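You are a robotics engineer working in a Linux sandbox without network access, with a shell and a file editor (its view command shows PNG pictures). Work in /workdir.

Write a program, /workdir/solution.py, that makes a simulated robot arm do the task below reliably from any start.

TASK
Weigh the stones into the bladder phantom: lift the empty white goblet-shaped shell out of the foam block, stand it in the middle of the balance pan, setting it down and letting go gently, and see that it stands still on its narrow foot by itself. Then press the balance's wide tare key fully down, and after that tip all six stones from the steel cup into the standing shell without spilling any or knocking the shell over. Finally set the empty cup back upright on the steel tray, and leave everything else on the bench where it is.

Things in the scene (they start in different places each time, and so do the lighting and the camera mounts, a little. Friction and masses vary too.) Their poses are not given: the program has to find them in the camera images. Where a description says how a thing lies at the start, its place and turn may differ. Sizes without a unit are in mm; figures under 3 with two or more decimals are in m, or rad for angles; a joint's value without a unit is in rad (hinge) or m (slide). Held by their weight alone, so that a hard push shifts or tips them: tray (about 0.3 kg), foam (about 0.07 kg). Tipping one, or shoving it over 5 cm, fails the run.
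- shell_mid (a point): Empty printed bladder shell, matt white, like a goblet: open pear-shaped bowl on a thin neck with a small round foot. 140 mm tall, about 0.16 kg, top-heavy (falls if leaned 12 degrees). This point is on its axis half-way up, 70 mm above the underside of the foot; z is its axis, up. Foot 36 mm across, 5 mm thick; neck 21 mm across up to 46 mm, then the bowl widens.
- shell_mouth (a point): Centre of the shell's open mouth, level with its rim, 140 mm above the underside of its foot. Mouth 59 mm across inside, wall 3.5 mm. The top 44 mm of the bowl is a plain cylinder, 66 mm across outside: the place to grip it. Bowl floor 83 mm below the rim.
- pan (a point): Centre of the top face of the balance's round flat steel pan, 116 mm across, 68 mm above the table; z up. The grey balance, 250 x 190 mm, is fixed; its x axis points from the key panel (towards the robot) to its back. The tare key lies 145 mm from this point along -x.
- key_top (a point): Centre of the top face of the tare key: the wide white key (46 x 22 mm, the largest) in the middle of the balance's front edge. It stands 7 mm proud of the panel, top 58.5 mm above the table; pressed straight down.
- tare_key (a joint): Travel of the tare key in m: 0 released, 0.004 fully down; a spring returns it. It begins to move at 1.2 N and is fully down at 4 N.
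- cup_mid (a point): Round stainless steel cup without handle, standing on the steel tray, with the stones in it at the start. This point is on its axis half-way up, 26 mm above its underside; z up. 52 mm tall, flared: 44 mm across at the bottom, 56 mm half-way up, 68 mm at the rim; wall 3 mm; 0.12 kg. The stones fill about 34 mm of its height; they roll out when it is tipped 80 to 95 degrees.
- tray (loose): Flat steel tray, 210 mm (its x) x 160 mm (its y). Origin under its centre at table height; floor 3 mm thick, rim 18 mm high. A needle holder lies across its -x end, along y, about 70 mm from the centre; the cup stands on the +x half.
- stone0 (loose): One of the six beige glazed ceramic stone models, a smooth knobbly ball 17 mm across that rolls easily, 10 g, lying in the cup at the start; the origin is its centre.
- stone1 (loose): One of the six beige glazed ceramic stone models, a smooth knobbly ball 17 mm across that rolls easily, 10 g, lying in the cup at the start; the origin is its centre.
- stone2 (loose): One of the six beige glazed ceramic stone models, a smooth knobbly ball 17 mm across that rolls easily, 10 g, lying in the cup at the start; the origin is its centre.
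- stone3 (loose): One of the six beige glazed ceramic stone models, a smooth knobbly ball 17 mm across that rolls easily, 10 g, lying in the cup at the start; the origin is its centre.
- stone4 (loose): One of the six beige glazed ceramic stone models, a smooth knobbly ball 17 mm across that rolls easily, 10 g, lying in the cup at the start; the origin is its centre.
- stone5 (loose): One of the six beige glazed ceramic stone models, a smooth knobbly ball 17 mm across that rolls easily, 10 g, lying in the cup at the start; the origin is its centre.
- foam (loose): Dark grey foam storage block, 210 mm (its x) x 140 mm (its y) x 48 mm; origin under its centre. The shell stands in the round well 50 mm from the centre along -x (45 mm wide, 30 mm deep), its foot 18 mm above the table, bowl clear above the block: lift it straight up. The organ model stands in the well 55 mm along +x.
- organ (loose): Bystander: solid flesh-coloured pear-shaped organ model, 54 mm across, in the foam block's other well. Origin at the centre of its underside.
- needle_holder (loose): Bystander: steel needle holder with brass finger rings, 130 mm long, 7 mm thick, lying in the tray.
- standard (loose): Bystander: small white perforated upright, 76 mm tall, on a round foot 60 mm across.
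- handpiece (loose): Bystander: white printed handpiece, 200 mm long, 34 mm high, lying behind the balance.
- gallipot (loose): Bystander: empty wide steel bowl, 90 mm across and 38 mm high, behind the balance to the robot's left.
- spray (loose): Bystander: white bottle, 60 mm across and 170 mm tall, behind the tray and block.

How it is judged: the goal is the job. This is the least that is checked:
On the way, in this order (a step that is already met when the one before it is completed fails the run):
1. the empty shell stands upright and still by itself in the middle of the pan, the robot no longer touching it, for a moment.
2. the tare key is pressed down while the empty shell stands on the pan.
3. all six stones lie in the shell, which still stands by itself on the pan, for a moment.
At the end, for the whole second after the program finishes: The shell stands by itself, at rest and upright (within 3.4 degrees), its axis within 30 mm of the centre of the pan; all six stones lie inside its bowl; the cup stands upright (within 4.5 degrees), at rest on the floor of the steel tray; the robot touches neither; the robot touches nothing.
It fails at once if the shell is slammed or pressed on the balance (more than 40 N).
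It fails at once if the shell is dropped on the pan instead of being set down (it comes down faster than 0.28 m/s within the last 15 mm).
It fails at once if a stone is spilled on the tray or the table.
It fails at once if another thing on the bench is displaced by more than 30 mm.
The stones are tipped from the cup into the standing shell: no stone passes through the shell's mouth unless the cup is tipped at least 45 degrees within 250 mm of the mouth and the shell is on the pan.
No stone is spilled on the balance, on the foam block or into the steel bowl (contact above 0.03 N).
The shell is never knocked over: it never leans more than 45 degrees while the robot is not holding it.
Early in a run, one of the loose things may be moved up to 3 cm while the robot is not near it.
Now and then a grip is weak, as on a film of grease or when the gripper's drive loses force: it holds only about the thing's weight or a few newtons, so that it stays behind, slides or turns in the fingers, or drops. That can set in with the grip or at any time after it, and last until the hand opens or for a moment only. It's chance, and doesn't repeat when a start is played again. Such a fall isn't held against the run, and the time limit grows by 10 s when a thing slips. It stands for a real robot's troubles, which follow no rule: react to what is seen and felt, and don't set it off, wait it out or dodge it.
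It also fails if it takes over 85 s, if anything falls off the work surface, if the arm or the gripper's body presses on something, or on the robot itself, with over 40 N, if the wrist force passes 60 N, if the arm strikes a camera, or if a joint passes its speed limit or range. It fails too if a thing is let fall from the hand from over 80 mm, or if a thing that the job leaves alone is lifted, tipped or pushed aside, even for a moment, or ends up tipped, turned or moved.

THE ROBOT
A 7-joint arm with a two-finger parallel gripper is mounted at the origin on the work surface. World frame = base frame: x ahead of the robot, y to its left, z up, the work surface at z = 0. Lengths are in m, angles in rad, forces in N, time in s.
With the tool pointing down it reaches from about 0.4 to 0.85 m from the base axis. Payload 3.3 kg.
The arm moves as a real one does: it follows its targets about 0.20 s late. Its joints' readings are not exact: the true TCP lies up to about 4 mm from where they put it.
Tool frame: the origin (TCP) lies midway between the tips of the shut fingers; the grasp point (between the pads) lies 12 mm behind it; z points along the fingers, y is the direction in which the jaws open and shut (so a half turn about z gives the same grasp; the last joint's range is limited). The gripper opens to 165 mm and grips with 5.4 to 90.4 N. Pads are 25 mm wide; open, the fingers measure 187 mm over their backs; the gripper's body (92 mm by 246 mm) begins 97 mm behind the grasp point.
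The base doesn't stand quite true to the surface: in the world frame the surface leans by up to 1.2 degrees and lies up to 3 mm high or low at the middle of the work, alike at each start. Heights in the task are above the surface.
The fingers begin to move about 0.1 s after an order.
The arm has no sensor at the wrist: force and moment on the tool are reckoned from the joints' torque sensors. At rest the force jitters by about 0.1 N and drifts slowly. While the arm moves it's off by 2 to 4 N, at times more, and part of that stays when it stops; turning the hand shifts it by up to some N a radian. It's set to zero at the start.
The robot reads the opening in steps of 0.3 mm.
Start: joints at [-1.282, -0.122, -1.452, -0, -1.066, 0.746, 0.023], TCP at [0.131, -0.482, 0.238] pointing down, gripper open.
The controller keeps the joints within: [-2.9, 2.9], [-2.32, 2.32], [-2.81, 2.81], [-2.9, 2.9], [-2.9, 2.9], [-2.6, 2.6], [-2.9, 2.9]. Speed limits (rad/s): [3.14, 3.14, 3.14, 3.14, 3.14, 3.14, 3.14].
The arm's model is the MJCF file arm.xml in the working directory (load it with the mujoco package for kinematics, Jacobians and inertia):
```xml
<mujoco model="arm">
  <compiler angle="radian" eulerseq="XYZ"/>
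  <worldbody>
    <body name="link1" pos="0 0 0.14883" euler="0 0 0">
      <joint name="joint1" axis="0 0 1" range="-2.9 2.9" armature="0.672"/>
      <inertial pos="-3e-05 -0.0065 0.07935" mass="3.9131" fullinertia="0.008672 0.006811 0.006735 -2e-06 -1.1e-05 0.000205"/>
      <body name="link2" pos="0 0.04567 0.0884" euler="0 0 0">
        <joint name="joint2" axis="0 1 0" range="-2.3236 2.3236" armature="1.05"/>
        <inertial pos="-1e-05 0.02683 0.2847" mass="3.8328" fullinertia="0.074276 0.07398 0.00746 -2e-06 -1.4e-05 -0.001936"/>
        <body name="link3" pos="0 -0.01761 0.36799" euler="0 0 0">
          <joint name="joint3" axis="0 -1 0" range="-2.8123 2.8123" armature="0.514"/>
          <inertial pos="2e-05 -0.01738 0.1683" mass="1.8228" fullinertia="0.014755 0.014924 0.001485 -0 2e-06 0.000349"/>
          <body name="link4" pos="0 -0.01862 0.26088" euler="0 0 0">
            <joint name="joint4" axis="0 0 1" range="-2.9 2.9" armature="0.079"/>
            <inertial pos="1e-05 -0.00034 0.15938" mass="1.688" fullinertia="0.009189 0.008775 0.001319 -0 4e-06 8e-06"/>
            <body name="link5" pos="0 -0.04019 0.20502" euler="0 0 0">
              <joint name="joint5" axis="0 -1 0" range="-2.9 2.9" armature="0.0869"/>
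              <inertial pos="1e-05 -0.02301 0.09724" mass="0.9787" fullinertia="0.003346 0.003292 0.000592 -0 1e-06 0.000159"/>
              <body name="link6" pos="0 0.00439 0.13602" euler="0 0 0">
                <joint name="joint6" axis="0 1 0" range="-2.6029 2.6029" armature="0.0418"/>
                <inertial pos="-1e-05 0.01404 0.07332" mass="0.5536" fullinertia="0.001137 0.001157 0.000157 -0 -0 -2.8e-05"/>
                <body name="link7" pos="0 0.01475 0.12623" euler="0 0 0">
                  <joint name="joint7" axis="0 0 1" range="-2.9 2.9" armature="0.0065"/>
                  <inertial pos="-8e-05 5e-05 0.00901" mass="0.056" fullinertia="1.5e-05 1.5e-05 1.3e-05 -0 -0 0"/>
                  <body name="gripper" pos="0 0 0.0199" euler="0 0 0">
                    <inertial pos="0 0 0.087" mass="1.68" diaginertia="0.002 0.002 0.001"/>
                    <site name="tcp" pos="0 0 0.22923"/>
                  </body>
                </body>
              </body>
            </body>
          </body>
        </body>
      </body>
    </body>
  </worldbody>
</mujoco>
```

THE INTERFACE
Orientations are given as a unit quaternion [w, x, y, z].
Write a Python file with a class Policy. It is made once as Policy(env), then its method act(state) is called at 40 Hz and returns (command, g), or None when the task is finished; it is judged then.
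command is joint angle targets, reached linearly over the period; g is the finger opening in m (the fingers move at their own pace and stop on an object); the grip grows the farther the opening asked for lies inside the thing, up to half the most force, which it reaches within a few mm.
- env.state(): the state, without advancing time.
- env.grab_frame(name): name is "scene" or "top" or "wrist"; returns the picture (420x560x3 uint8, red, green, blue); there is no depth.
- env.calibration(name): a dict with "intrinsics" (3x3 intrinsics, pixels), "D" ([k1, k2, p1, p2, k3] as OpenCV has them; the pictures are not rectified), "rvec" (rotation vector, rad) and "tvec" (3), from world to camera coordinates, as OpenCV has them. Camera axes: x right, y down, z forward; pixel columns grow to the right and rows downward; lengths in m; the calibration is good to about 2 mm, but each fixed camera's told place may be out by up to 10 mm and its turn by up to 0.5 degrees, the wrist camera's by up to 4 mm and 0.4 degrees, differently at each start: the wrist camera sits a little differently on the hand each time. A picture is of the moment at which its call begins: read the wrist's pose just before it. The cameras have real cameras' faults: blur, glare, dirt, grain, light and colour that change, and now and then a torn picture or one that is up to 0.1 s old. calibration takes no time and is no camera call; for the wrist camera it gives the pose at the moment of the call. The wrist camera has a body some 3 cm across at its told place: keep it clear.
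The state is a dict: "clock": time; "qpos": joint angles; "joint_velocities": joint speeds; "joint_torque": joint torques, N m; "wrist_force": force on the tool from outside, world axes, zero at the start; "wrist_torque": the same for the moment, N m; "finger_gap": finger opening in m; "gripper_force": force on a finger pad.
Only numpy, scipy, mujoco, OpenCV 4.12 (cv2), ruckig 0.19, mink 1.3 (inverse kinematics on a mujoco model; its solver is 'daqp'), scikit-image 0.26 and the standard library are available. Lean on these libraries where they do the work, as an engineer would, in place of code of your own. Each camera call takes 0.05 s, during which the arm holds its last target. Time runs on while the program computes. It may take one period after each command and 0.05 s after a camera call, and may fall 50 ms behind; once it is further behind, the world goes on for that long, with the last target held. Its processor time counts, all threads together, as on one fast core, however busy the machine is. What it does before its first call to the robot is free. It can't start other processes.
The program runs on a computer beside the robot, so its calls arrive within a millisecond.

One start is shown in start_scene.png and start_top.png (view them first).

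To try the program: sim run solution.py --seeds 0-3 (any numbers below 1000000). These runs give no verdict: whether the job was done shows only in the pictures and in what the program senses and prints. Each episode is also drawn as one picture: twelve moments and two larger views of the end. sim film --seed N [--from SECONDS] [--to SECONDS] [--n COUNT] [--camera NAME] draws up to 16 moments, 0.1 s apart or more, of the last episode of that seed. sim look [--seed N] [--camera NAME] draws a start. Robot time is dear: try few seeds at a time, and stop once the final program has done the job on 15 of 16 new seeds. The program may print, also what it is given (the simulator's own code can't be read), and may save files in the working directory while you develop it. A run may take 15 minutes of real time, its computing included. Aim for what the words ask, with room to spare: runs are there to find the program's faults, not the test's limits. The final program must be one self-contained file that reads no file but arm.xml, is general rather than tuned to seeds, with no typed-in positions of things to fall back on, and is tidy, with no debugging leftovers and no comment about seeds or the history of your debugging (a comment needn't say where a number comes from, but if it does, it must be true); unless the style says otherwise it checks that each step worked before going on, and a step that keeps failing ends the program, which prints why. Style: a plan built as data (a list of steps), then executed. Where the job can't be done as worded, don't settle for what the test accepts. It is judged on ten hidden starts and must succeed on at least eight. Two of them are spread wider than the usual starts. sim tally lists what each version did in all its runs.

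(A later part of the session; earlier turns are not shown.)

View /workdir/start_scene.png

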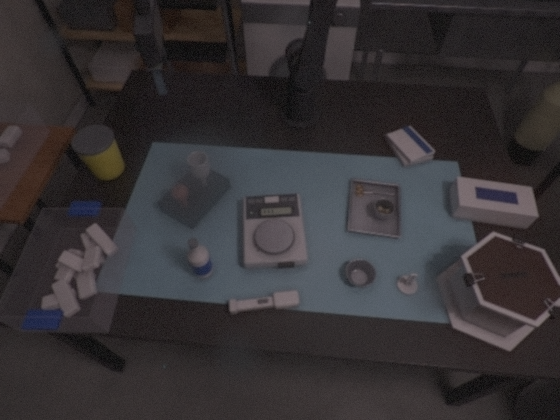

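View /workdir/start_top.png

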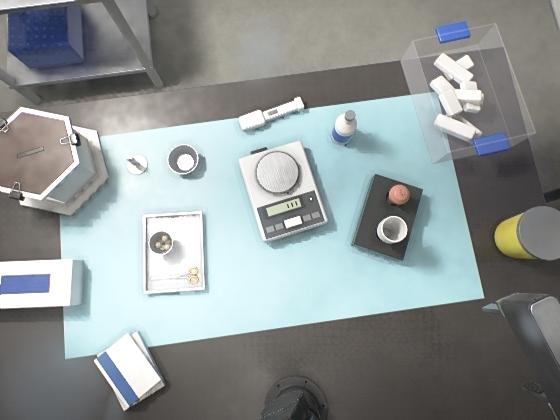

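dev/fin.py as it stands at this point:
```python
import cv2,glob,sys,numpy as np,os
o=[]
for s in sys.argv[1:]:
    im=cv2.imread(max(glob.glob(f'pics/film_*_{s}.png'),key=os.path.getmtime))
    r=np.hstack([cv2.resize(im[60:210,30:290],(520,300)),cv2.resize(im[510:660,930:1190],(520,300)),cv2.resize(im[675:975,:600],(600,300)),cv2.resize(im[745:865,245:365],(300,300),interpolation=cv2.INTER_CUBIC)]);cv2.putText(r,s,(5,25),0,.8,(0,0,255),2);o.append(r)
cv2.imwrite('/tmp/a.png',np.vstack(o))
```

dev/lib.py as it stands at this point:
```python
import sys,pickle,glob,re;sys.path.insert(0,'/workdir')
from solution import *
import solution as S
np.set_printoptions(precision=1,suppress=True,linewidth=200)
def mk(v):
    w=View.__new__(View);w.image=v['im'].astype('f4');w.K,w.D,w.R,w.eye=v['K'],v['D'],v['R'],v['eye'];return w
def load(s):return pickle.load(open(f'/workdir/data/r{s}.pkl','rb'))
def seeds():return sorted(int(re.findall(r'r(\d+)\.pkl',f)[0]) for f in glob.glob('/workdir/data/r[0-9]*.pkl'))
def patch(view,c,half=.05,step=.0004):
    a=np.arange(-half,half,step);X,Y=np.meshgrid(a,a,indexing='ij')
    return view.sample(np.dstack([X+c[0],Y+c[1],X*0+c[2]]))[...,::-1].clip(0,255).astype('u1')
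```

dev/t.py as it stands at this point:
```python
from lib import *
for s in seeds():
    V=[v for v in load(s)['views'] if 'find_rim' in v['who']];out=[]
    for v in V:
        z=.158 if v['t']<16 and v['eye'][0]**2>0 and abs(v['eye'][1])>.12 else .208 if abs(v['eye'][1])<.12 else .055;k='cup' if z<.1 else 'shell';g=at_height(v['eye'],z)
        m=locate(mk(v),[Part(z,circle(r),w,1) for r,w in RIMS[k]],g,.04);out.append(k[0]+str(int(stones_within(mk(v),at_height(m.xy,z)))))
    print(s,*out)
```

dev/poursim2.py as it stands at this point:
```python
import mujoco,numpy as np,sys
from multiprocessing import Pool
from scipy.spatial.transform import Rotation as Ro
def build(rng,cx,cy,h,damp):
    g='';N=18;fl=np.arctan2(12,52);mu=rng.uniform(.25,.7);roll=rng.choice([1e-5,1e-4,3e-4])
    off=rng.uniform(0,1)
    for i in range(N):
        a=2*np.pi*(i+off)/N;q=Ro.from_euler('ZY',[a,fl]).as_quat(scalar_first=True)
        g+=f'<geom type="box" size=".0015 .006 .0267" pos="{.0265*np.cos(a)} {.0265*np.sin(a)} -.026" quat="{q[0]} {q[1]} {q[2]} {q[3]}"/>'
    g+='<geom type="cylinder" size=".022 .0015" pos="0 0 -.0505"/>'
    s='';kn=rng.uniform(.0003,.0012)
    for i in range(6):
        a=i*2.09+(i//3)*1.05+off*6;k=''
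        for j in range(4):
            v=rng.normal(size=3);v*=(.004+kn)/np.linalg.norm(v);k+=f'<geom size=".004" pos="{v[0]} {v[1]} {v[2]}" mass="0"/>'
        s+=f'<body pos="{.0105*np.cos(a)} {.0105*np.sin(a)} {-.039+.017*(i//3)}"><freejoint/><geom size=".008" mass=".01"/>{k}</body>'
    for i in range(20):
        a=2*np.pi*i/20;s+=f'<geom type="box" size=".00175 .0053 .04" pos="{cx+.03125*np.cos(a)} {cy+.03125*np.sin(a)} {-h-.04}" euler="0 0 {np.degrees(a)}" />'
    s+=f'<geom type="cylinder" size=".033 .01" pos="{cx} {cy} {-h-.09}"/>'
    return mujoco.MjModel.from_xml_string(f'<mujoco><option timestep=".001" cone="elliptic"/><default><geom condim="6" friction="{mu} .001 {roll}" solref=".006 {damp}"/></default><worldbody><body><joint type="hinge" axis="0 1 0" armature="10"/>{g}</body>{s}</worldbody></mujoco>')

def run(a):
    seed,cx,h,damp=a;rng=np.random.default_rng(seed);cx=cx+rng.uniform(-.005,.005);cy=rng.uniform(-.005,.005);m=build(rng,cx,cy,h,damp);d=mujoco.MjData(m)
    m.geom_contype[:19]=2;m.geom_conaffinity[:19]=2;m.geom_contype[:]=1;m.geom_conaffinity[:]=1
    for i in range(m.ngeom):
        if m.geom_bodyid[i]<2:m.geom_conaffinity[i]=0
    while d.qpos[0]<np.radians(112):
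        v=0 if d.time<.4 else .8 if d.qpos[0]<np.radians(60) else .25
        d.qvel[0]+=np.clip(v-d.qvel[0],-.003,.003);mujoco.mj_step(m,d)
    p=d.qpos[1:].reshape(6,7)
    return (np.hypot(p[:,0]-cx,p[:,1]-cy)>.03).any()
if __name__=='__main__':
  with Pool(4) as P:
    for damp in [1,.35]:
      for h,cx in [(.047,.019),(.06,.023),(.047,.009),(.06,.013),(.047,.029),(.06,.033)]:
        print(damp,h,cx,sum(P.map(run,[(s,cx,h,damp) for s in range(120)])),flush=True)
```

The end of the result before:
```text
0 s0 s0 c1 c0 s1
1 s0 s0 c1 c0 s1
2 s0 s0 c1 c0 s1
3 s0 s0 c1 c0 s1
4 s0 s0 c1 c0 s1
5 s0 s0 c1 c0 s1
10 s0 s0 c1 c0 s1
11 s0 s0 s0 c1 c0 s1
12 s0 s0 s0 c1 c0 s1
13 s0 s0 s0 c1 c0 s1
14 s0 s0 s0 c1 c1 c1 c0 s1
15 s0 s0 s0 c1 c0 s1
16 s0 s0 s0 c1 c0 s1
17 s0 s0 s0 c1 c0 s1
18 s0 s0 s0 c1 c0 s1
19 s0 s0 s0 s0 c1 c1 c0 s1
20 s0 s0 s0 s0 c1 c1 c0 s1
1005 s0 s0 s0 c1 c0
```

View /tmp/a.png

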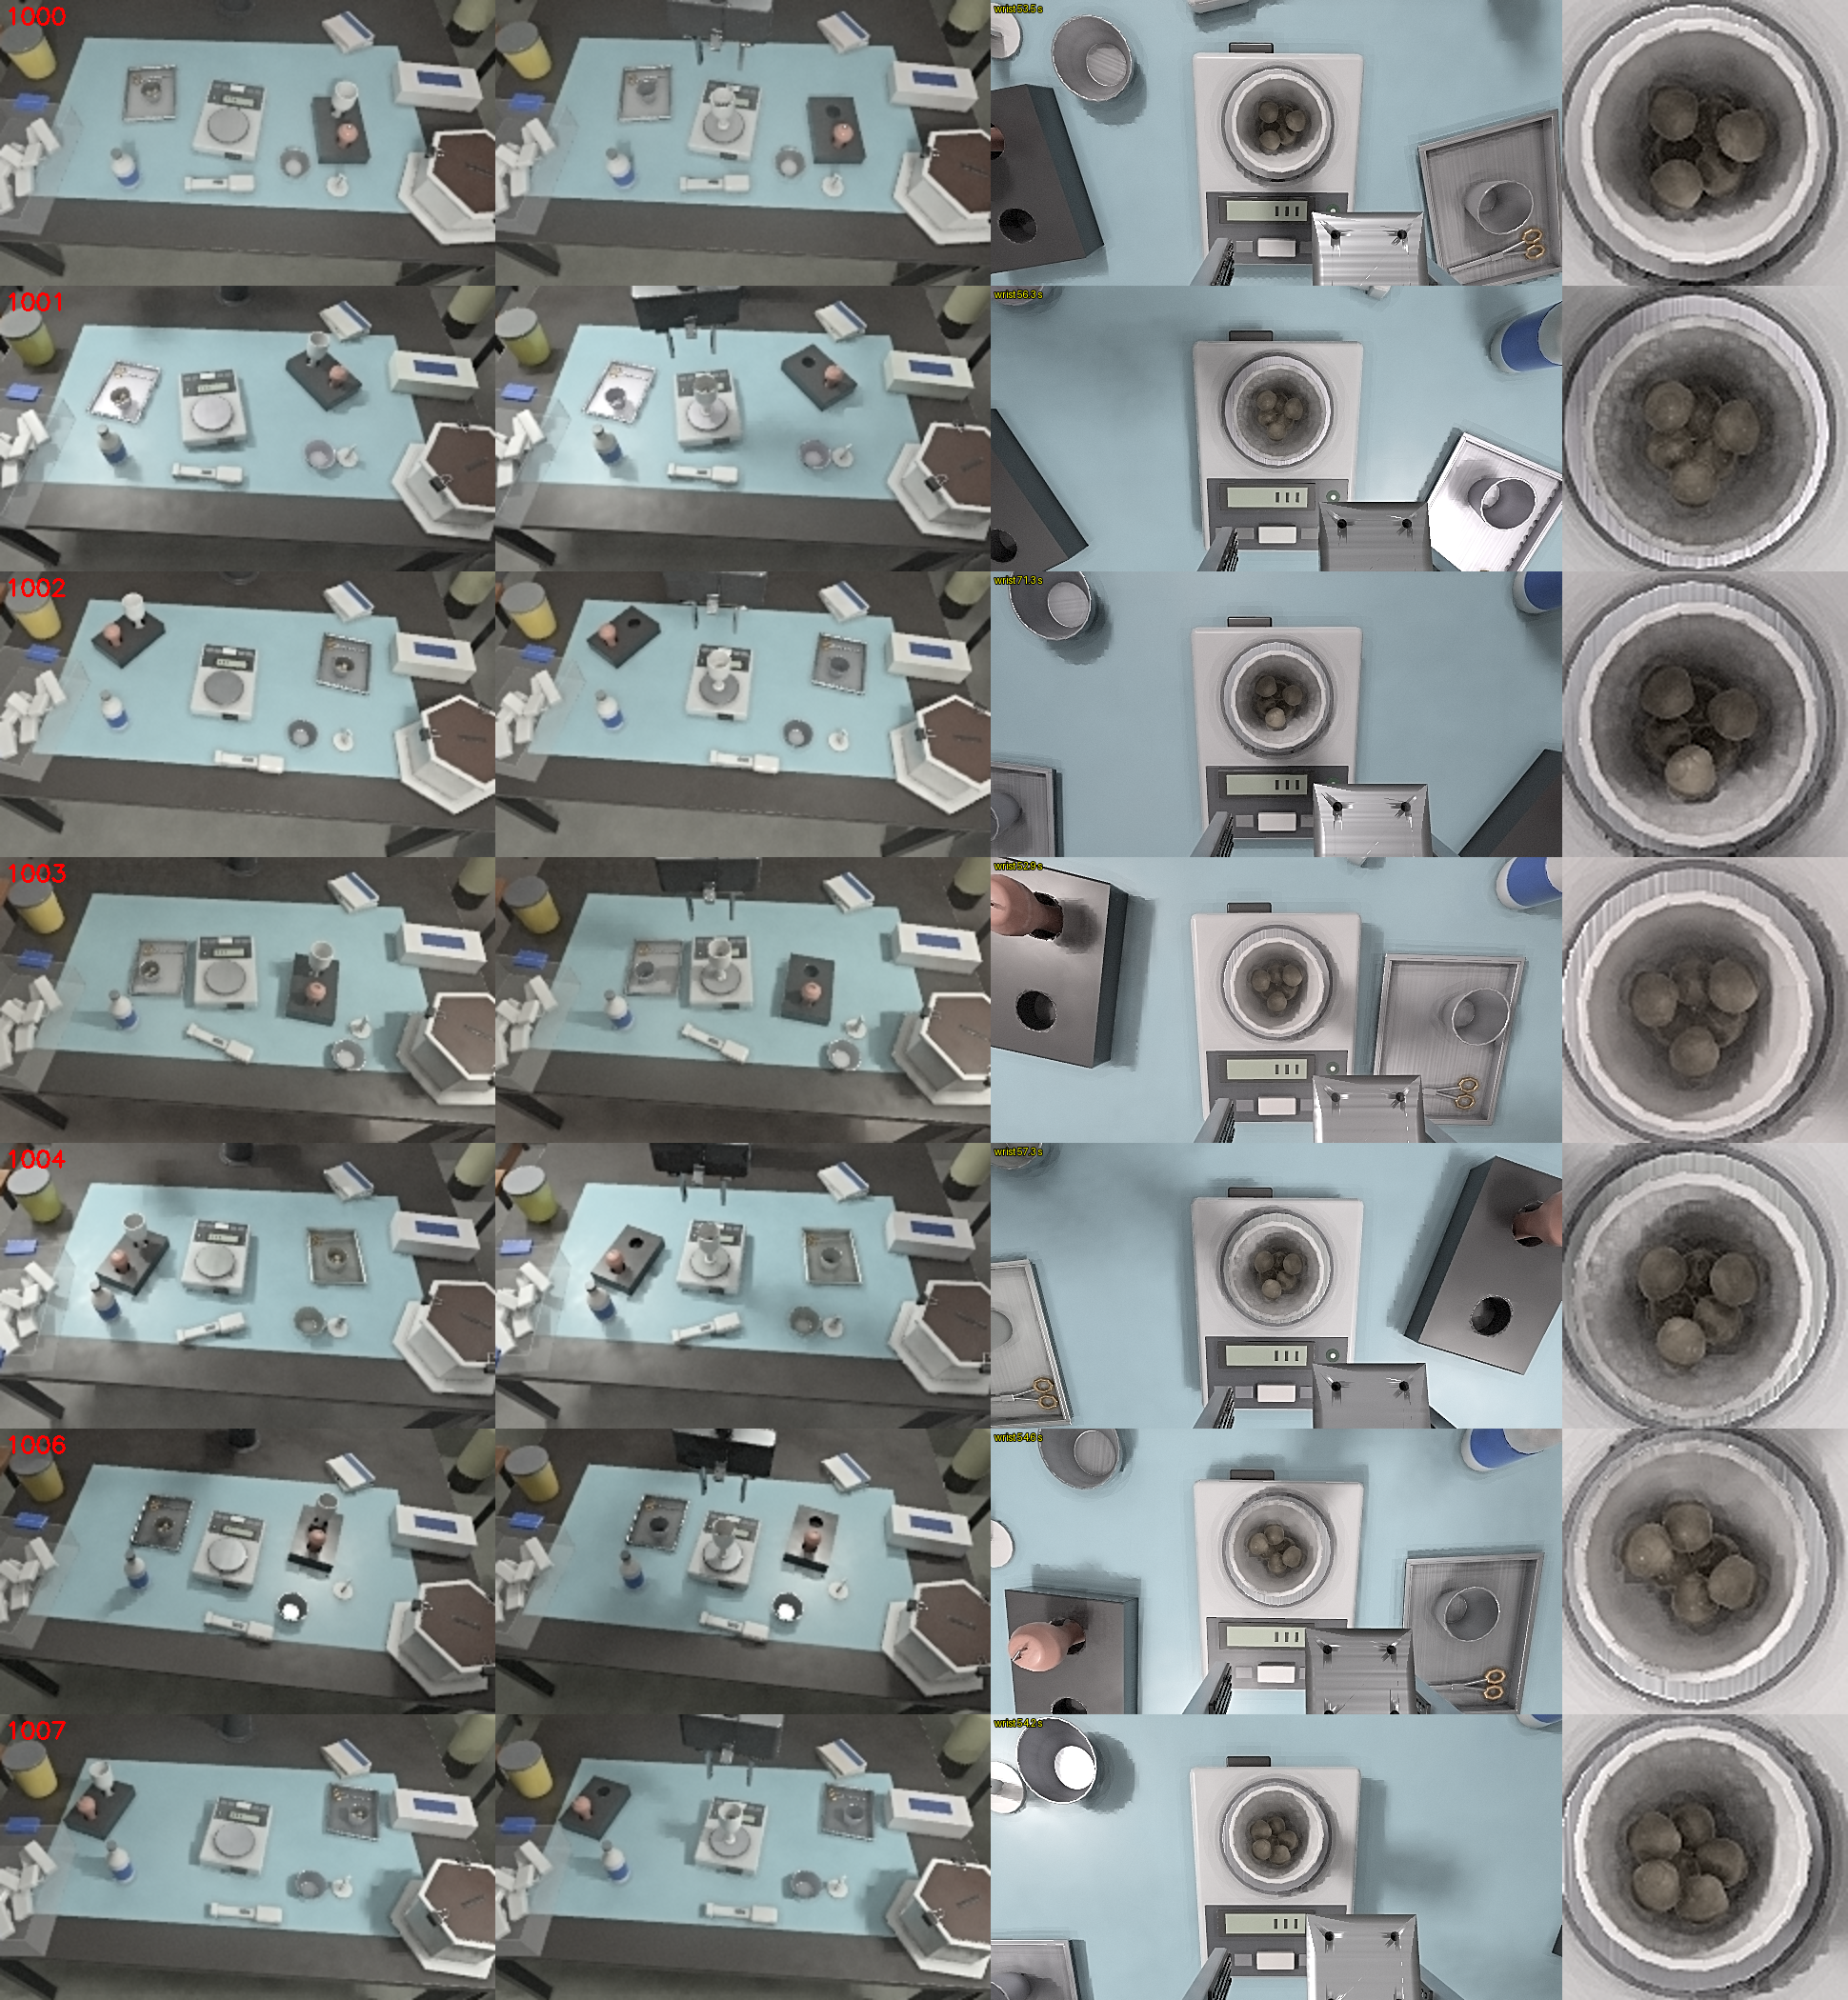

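```bash
cd /workdir; sim run solution.py --seeds 2000-2007 | grep -vE "drawn|printed"; python dev/fin.py 2000 2001 2002 2003 2004 2005 2006 2007
```

View /tmp/a.png

```text
seed 2000: ran (57.16 s, 0.88 s of it while the program computed)
  peaks (forces smoothed over 0.04 s; joint_speed as a share of its limit): {'wrist_N': 11.27, 'joint_speed': 0.69}
    10.9 s: the grip is weak
    30.4 s: the grip is weak
    Done: the shell stands on the pan with stones in it, and the cup stands empty on the tray.
seed 2001: ran (53.41 s, 0.96 s of it while the program computed)
  peaks (forces smoothed over 0.04 s; joint_speed as a share of its limit): {'wrist_N': 12.54, 'joint_speed': 0.7}
    Done: the shell stands on the pan with stones in it, and the cup stands empty on the tray.
seed 2002: ran (53.23 s, 0.96 s of it while the program computed)
  peaks (forces smoothed over 0.04 s; joint_speed as a share of its limit): {'wrist_N': 13.57, 'joint_speed': 0.71}
    Done: the shell stands on the pan with stones in it, and the cup stands empty on the tray.
seed 2003: ran (54.43 s, 0.98 s of it while the program computed)
  peaks (forces smoothed over 0.04 s; joint_speed as a share of its limit): {'wrist_N': 11.41, 'joint_speed': 0.69}
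    Done: the shell stands on the pan with stones in it, and the cup stands empty on the tray.
seed 2004: ran (54.27 s, 0.92 s of it while the program computed)
  peaks (forces smoothed over 0.04 s; joint_speed as a share of its limit): {'wrist_N': 13.82, 'joint_speed': 0.69}
    Done: the shell stands on the pan with stones in it, and the cup stands empty on the tray.
seed 2005: ran (54.13 s, 0.81 s of it while the program computed)
  peaks (forces smoothed over 0.04 s; joint_speed as a share of its limit): {'wrist_N': 13.78, 'joint_speed': 0.69}
    Done: the shell stands on the pan with stones in it, and the cup stands empty on the tray.
seed 2006: ran (53.63 s, 0.78 s of it while the program computed)
  peaks (forces smoothed over 0.04 s; joint_speed as a share of its limit): {'wrist_N': 13.62, 'joint_speed': 0.69}
    Done: the shell stands on the pan with stones in it, and the cup stands empty on the tray.
seed 2007: ran (53.74 s, 0.82 s of it while the program computed)
  peaks (forces smoothed over 0.04 s; joint_speed as a share of its limit): {'wrist_N': 13.69, 'joint_speed': 0.69}
    Done: the shell stands on the pan with stones in it, and the cup stands empty on the tray.
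8 run
```

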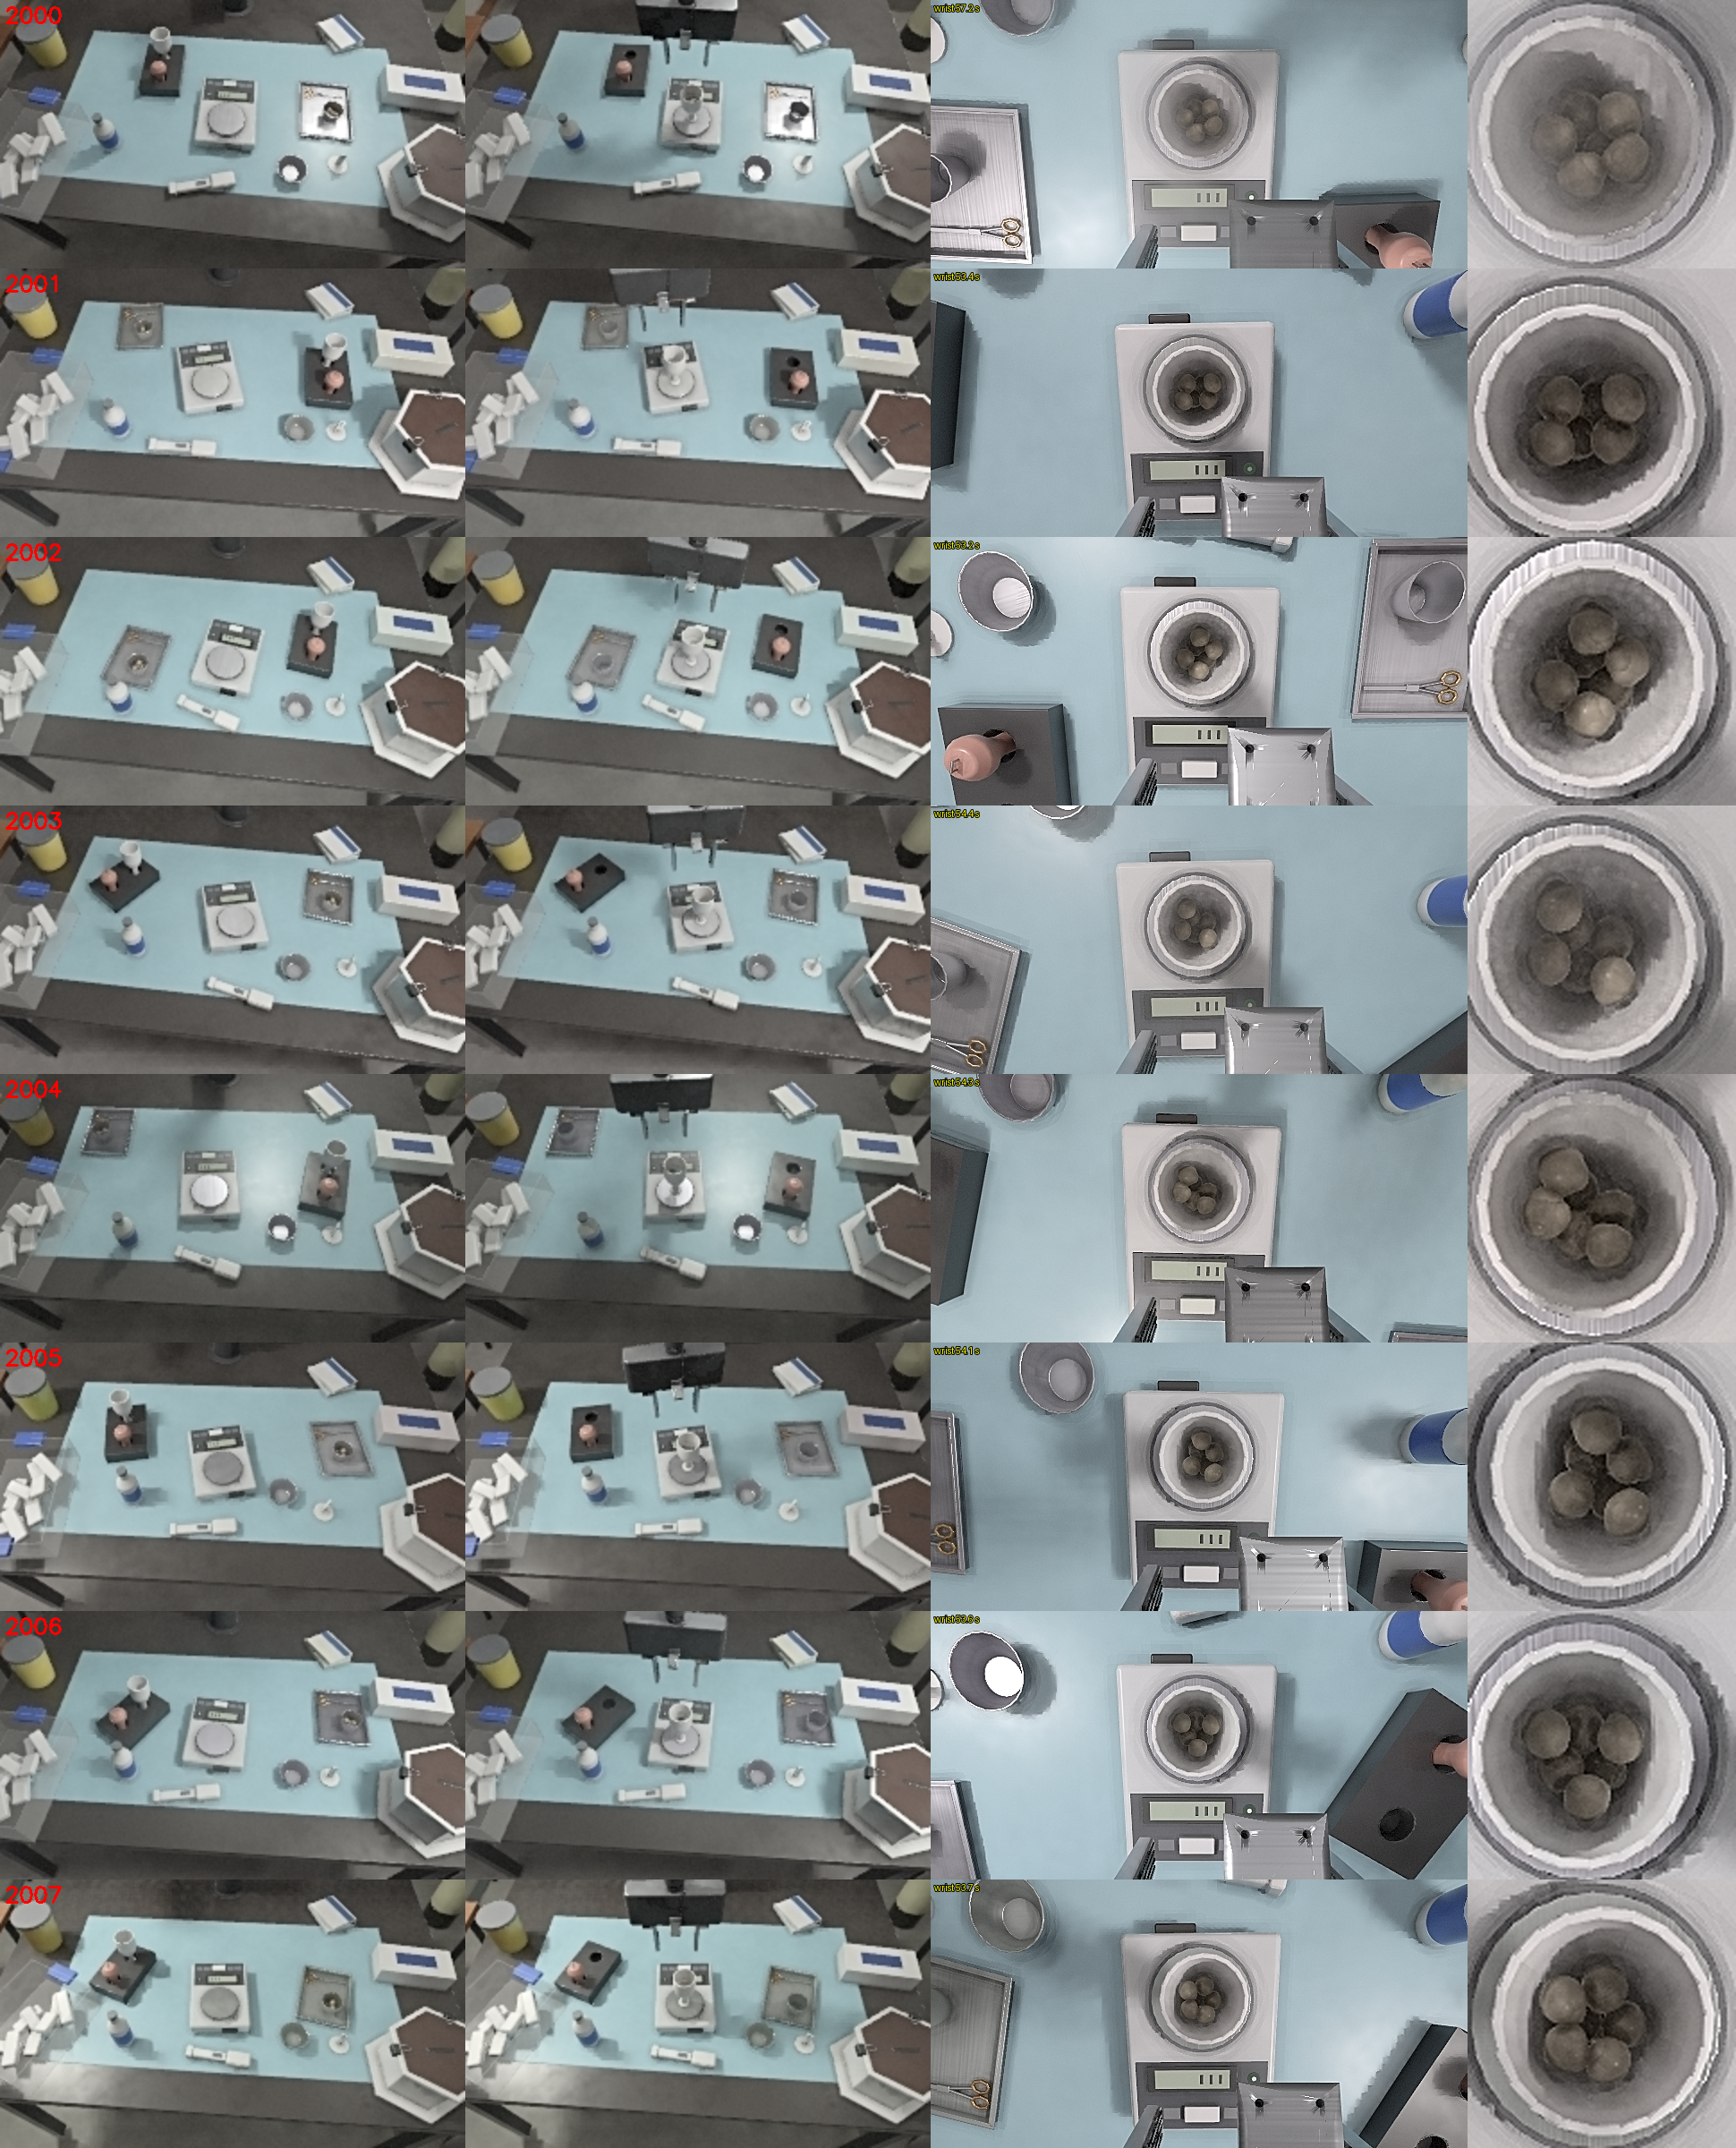

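```bash
cd /workdir; sim run solution.py --seeds 2008-2015 | grep -vE "drawn|printed"; python dev/fin.py 2008 2009 2010 2011 2012 2013 2014 2015; sim tally
```

View /tmp/a.png

```text
seed 2008: ran (54.05 s, 0.85 s of it while the program computed)
  peaks (forces smoothed over 0.04 s; joint_speed as a share of its limit): {'wrist_N': 13.55, 'joint_speed': 0.69}
    Done: the shell stands on the pan with stones in it, and the cup stands empty on the tray.
seed 2009: ran (53.37 s, 0.87 s of it while the program computed)
  peaks (forces smoothed over 0.04 s; joint_speed as a share of its limit): {'wrist_N': 12.88, 'joint_speed': 0.7}
    Done: the shell stands on the pan with stones in it, and the cup stands empty on the tray.
seed 2010: ran (53.38 s, 0.82 s of it while the program computed)
  peaks (forces smoothed over 0.04 s; joint_speed as a share of its limit): {'wrist_N': 12.8, 'joint_speed': 0.7}
    Done: the shell stands on the pan with stones in it, and the cup stands empty on the tray.
seed 2011: ran (53.13 s, 0.88 s of it while the program computed)
  peaks (forces smoothed over 0.04 s; joint_speed as a share of its limit): {'wrist_N': 12.39, 'joint_speed': 0.69}
    Done: the shell stands on the pan with stones in it, and the cup stands empty on the tray.
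seed 2012: ran (53.39 s, 0.87 s of it while the program computed)
  peaks (forces smoothed over 0.04 s; joint_speed as a share of its limit): {'wrist_N': 14.24, 'joint_speed': 0.71}
    Done: the shell stands on the pan with stones in it, and the cup stands empty on the tray.
seed 2013: ran (53.25 s, 0.92 s of it while the program computed)
  peaks (forces smoothed over 0.04 s; joint_speed as a share of its limit): {'wrist_N': 14.14, 'joint_speed': 0.69}
    Done: the shell stands on the pan with stones in it, and the cup stands empty on the tray.
seed 2014: ran (53.01 s, 0.81 s of it while the program computed)
  peaks (forces smoothed over 0.04 s; joint_speed as a share of its limit): {'wrist_N': 12.19, 'joint_speed': 0.69}
    Done: the shell stands on the pan with stones in it, and the cup stands empty on the tray.
seed 2015: ran (53.37 s, 0.84 s of it while the program computed)
  peaks (forces smoothed over 0.04 s; joint_speed as a share of its limit): {'wrist_N': 11.26, 'joint_speed': 0.69}
    Done: the shell stands on the pan with stones in it, and the cup stands empty on the tray.
8 run
version 1, dev/probe0.py: 32 runs, on seeds 0-31; peak wrist force 0 N, highest fall 0 mm, largest shift of a thing to be left alone 0 mm
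version 2, dev/probe1.py: 5 runs, on seeds 9-13; peak wrist force 3 N, highest fall 0 mm, largest shift of a thing to be left alone 0 mm
version 3, dev/probe2.py: 1 runs, on seeds 1; peak wrist force 12 N, highest fall 0 mm, largest shift of a thing to be left alone 0 mm
version 4, dev/logged.py: 7 runs, on seeds 0-5,10; peak wrist force 13 N, highest fall 69 mm, largest shift of a thing to be left alone 0 mm
version 5, dev/logged.py: 8 runs, on seeds 11-18; peak wrist force 14 N, highest fall 78 mm, largest shift of a thing to be left alone 0 mm
version 6, dev/logged.py: 1 runs, on seeds 19; peak wrist force 14 N, highest fall 65 mm, largest shift of a thing to be left alone 0 mm
version 7, dev/logged.py: 1 runs, on seeds 20; peak wrist force 13 N, highest fall 4 mm, largest shift of a thing to be left alone 0 mm
version 8, dev/logged.py: 1 runs, on seeds 20; peak wrist force 13 N, highest fall 80 mm, largest shift of a thing to be left alone 0 mm
version 9, solution.py: 8 runs, on seeds 1000-1007; peak wrist force 14 N, highest fall 79 mm, largest shift of a thing to be left alone 0 mm
version 10, dev/logged.py: 1 runs, on seeds 1005; peak wrist force 13 N, highest fall 67 mm, largest shift of a thing to be left alone 0 mm
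version 11, solution.py as it stands: 16 runs, on seeds 2000-2015; peak wrist force 14 N, highest fall 76 mm, largest shift of a thing to be left alone 0 mm
```

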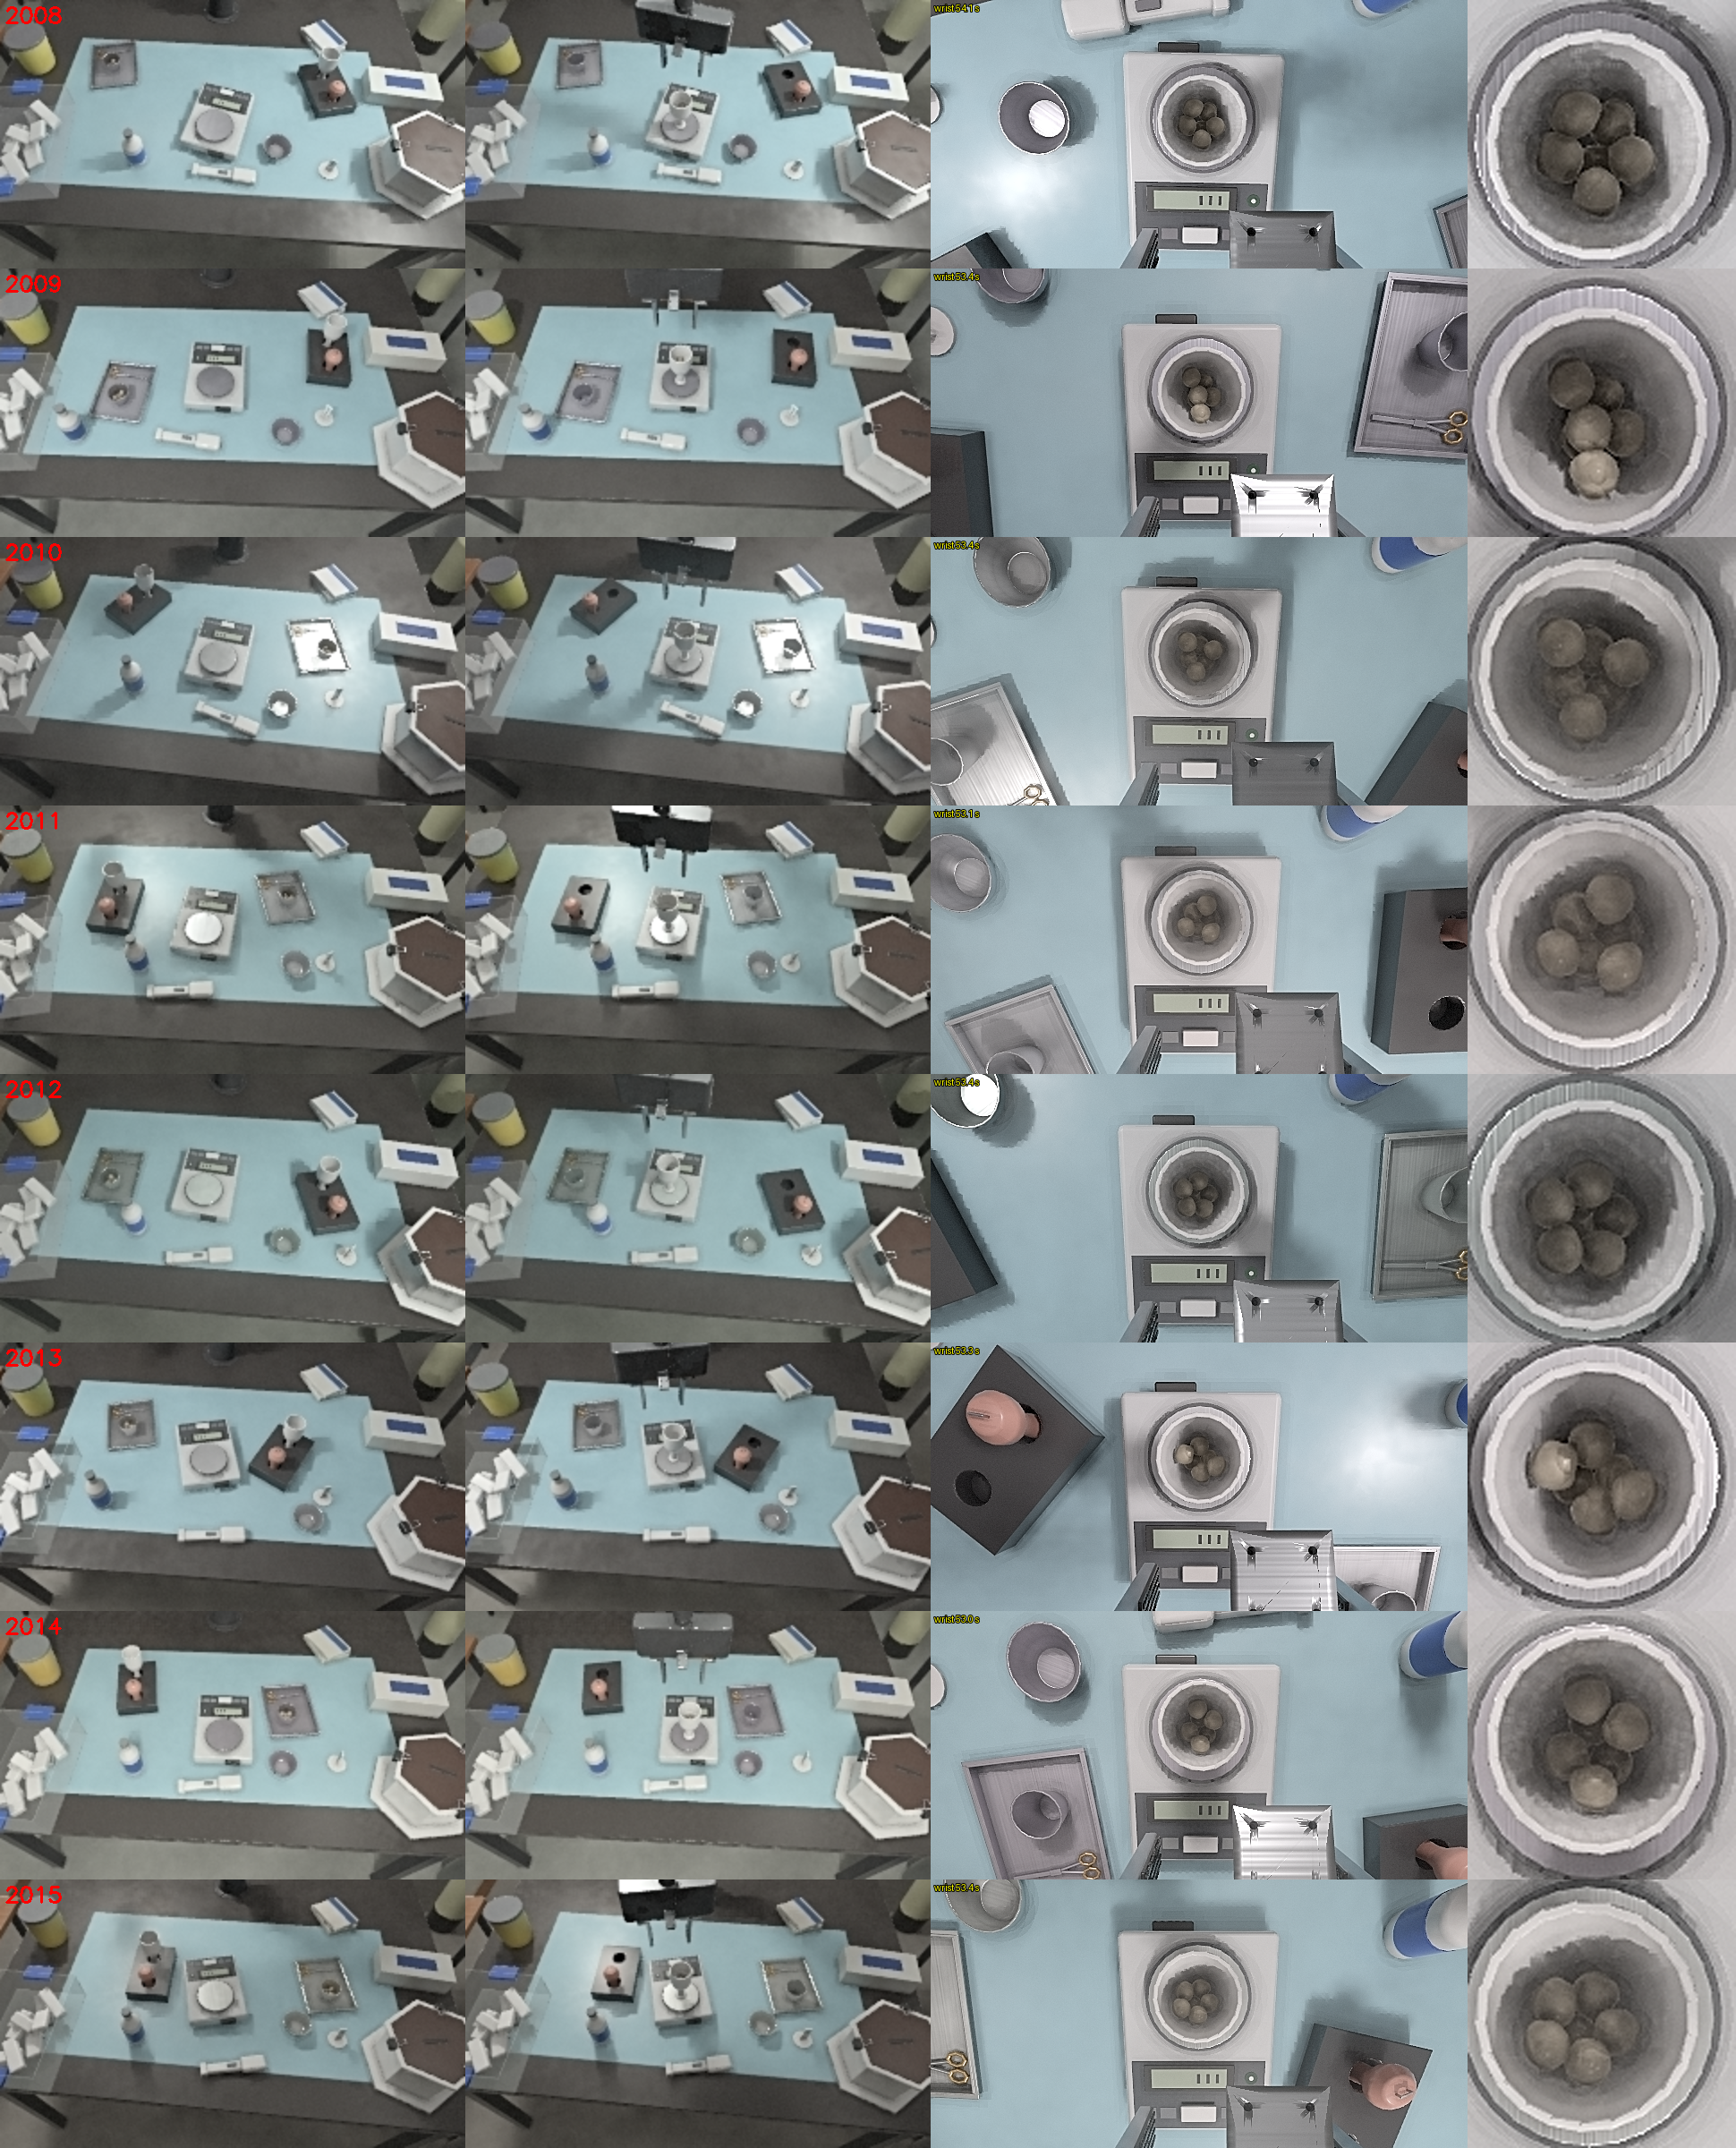

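```bash
cd /workdir; cp solution.py dev/v11.py; python - <<'E'
s=open('dev/poursim2.py').read()
s=s[:s.index('def run')]
s=s.replace('''    s+=f'<geom type="cylinder" size=".033 .01" pos="{cx} {cy} {-h-.09}"/>\'''','''    P=[(.0295,.044),(.0265,.057),(.020,.070),(.011,.083)]
    for (r0,d0),(r1,d1) in zip(P,P[1:]):
        t=np.arctan2(r0-r1,d1-d0);L=np.hypot(r0-r1,d1-d0)/2+.001;r=(r0+r1)/2+.002*np.cos(t);z=-h-(d0+d1)/2-.002*np.sin(t)
        for i in range(14):
            a=2*np.pi*i/14;q=Ro.from_euler('ZY',[a,t]).as_quat(scalar_first=True)
            s+=f'<geom type="box" size=".002 .008 {L}" pos="{cx+r*np.cos(a)} {cy+r*np.sin(a)} {z}" quat="{q[0]} {q[1]} {q[2]} {q[3]}"/>'
    s+=f'<geom type="cylinder" size=".033 .01" pos="{cx} {cy} {-h-.093}"/>\'''')
s+='''
def run(a):
    seed,cx,h,w,damp=a;rng=np.random.default_rng(seed);cx=cx+rng.uniform(-.003,.003);cy=rng.uniform(-.003,.003);h+=rng.uniform(-.002,.002);m=build(rng,cx,cy,h,damp);d=mujoco.MjData(m)
    for i in range(m.ngeom):
        if m.geom_bodyid[i]<2:m.geom_conaffinity[i]=0
    z0=np.full(8,-9.);fall=0;z1=z0.copy();fall2=0;gb=m.geom_bodyid.copy();T=None
    while T is None or d.time<T:
        v=0 if d.time<.3 else 1.2 if d.qpos[0]<np.radians(50) else w
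        if d.qpos[0]>np.radians(108) and T is None:T=d.time+.2
        d.qvel[0]+=np.clip(v-d.qvel[0],-.003,.003);mujoco.mj_step(m,d)
        if d.qpos[0]>1.2:
            z=d.xpos[:,2];b=np.unique(gb[d.contact.geom]);b=b[b>1]
            if len(b):fall=max(fall,(z0[b]-z[b]).max());z0[b]=z[b]
    p=d.qpos[1:].reshape(6,7)
    return fall*1e3,(np.hypot(p[:,0]-cx,p[:,1]-cy)>.03).any()
if __name__=='__main__':
  np.set_printoptions(precision=0)
  with Pool(4) as P:
    for cx,h,w in eval(sys.argv[1]):
        R=np.array(P.map(run,[(s,cx*1e-3,h*1e-3,w,1 if s%2 else .5) for s in range(int(sys.argv[2]))]));print(cx,h,w,np.percentile(R[:,0],[10,50,90,97,100]),'spills',R[:,1].sum(),flush=True)
'''
open('dev/poursim3.py','w').write(s)
E
time python dev/poursim3.py "[(21,45,.27),(17,43,.25),(14,42,.27),(11,42,.27),(8,41,.27),(14,42,.5),(11,41,.5)]" 100
cat > dev/t.py <<'E'
from lib import *
o=[]
for s in [0,1,2,3,4,5,10]:
    V=[v for v in load(s)['views'] if v['cam']=='wrist'];v=V[13];c=V[-1]['job']['pan']+.14*UP
    im=cv2.resize(cv2.normalize(v['im'][150:300,240:400,::-1].copy(),None,0,255,cv2.NORM_MINMAX),None,fx=3,fy=3,interpolation=cv2.INTER_CUBIC)
    a=np.radians(np.arange(0,360,10))[:,None]
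    to_lip=np.array([-np.cos(CUP_PITCH),0,np.sin(CUP_PITCH)])
    for p,col in[(c+.033*np.c_[np.cos(a),np.sin(a),0*a],(0,0,255)),((-CUP_DEPTH*UP+.034*(np.sin(a)*to_lip+np.cos(a)*[0,1,0]))@v['axes'].T+v['tcp'],(0,255,0))]:
        for u in (mk(v).project(p)-[240,150]+.5)*3:cv2.circle(im,tuple(u.astype(int)),2,col,-1)
    o.append(im)
o.append(o[0]*0);cv2.imwrite('/tmp/a.png',np.vstack([np.hstack(o[:4]),np.hstack(o[4:])]))
E
python dev/t.py
```

View /tmp/a.png

```text
21 45 0.27 [85. 91. 95. 97. 97.] spills 0.0
17 43 0.25 [79. 86. 89. 92. 93.] spills 0.0
14 42 0.27 [75. 81. 86. 88. 90.] spills 0.0
11 42 0.27 [71. 76. 81. 82. 85.] spills 0.0
8 41 0.27 [64. 70. 76. 79. 85.] spills 1.0
14 42 0.5 [76. 82. 86. 88. 90.] spills 0.0
11 41 0.5 [68. 76. 81. 82. 84.] spills 0.0

real	1m57.126s
user	7m1.562s
sys	0m0.188s
```

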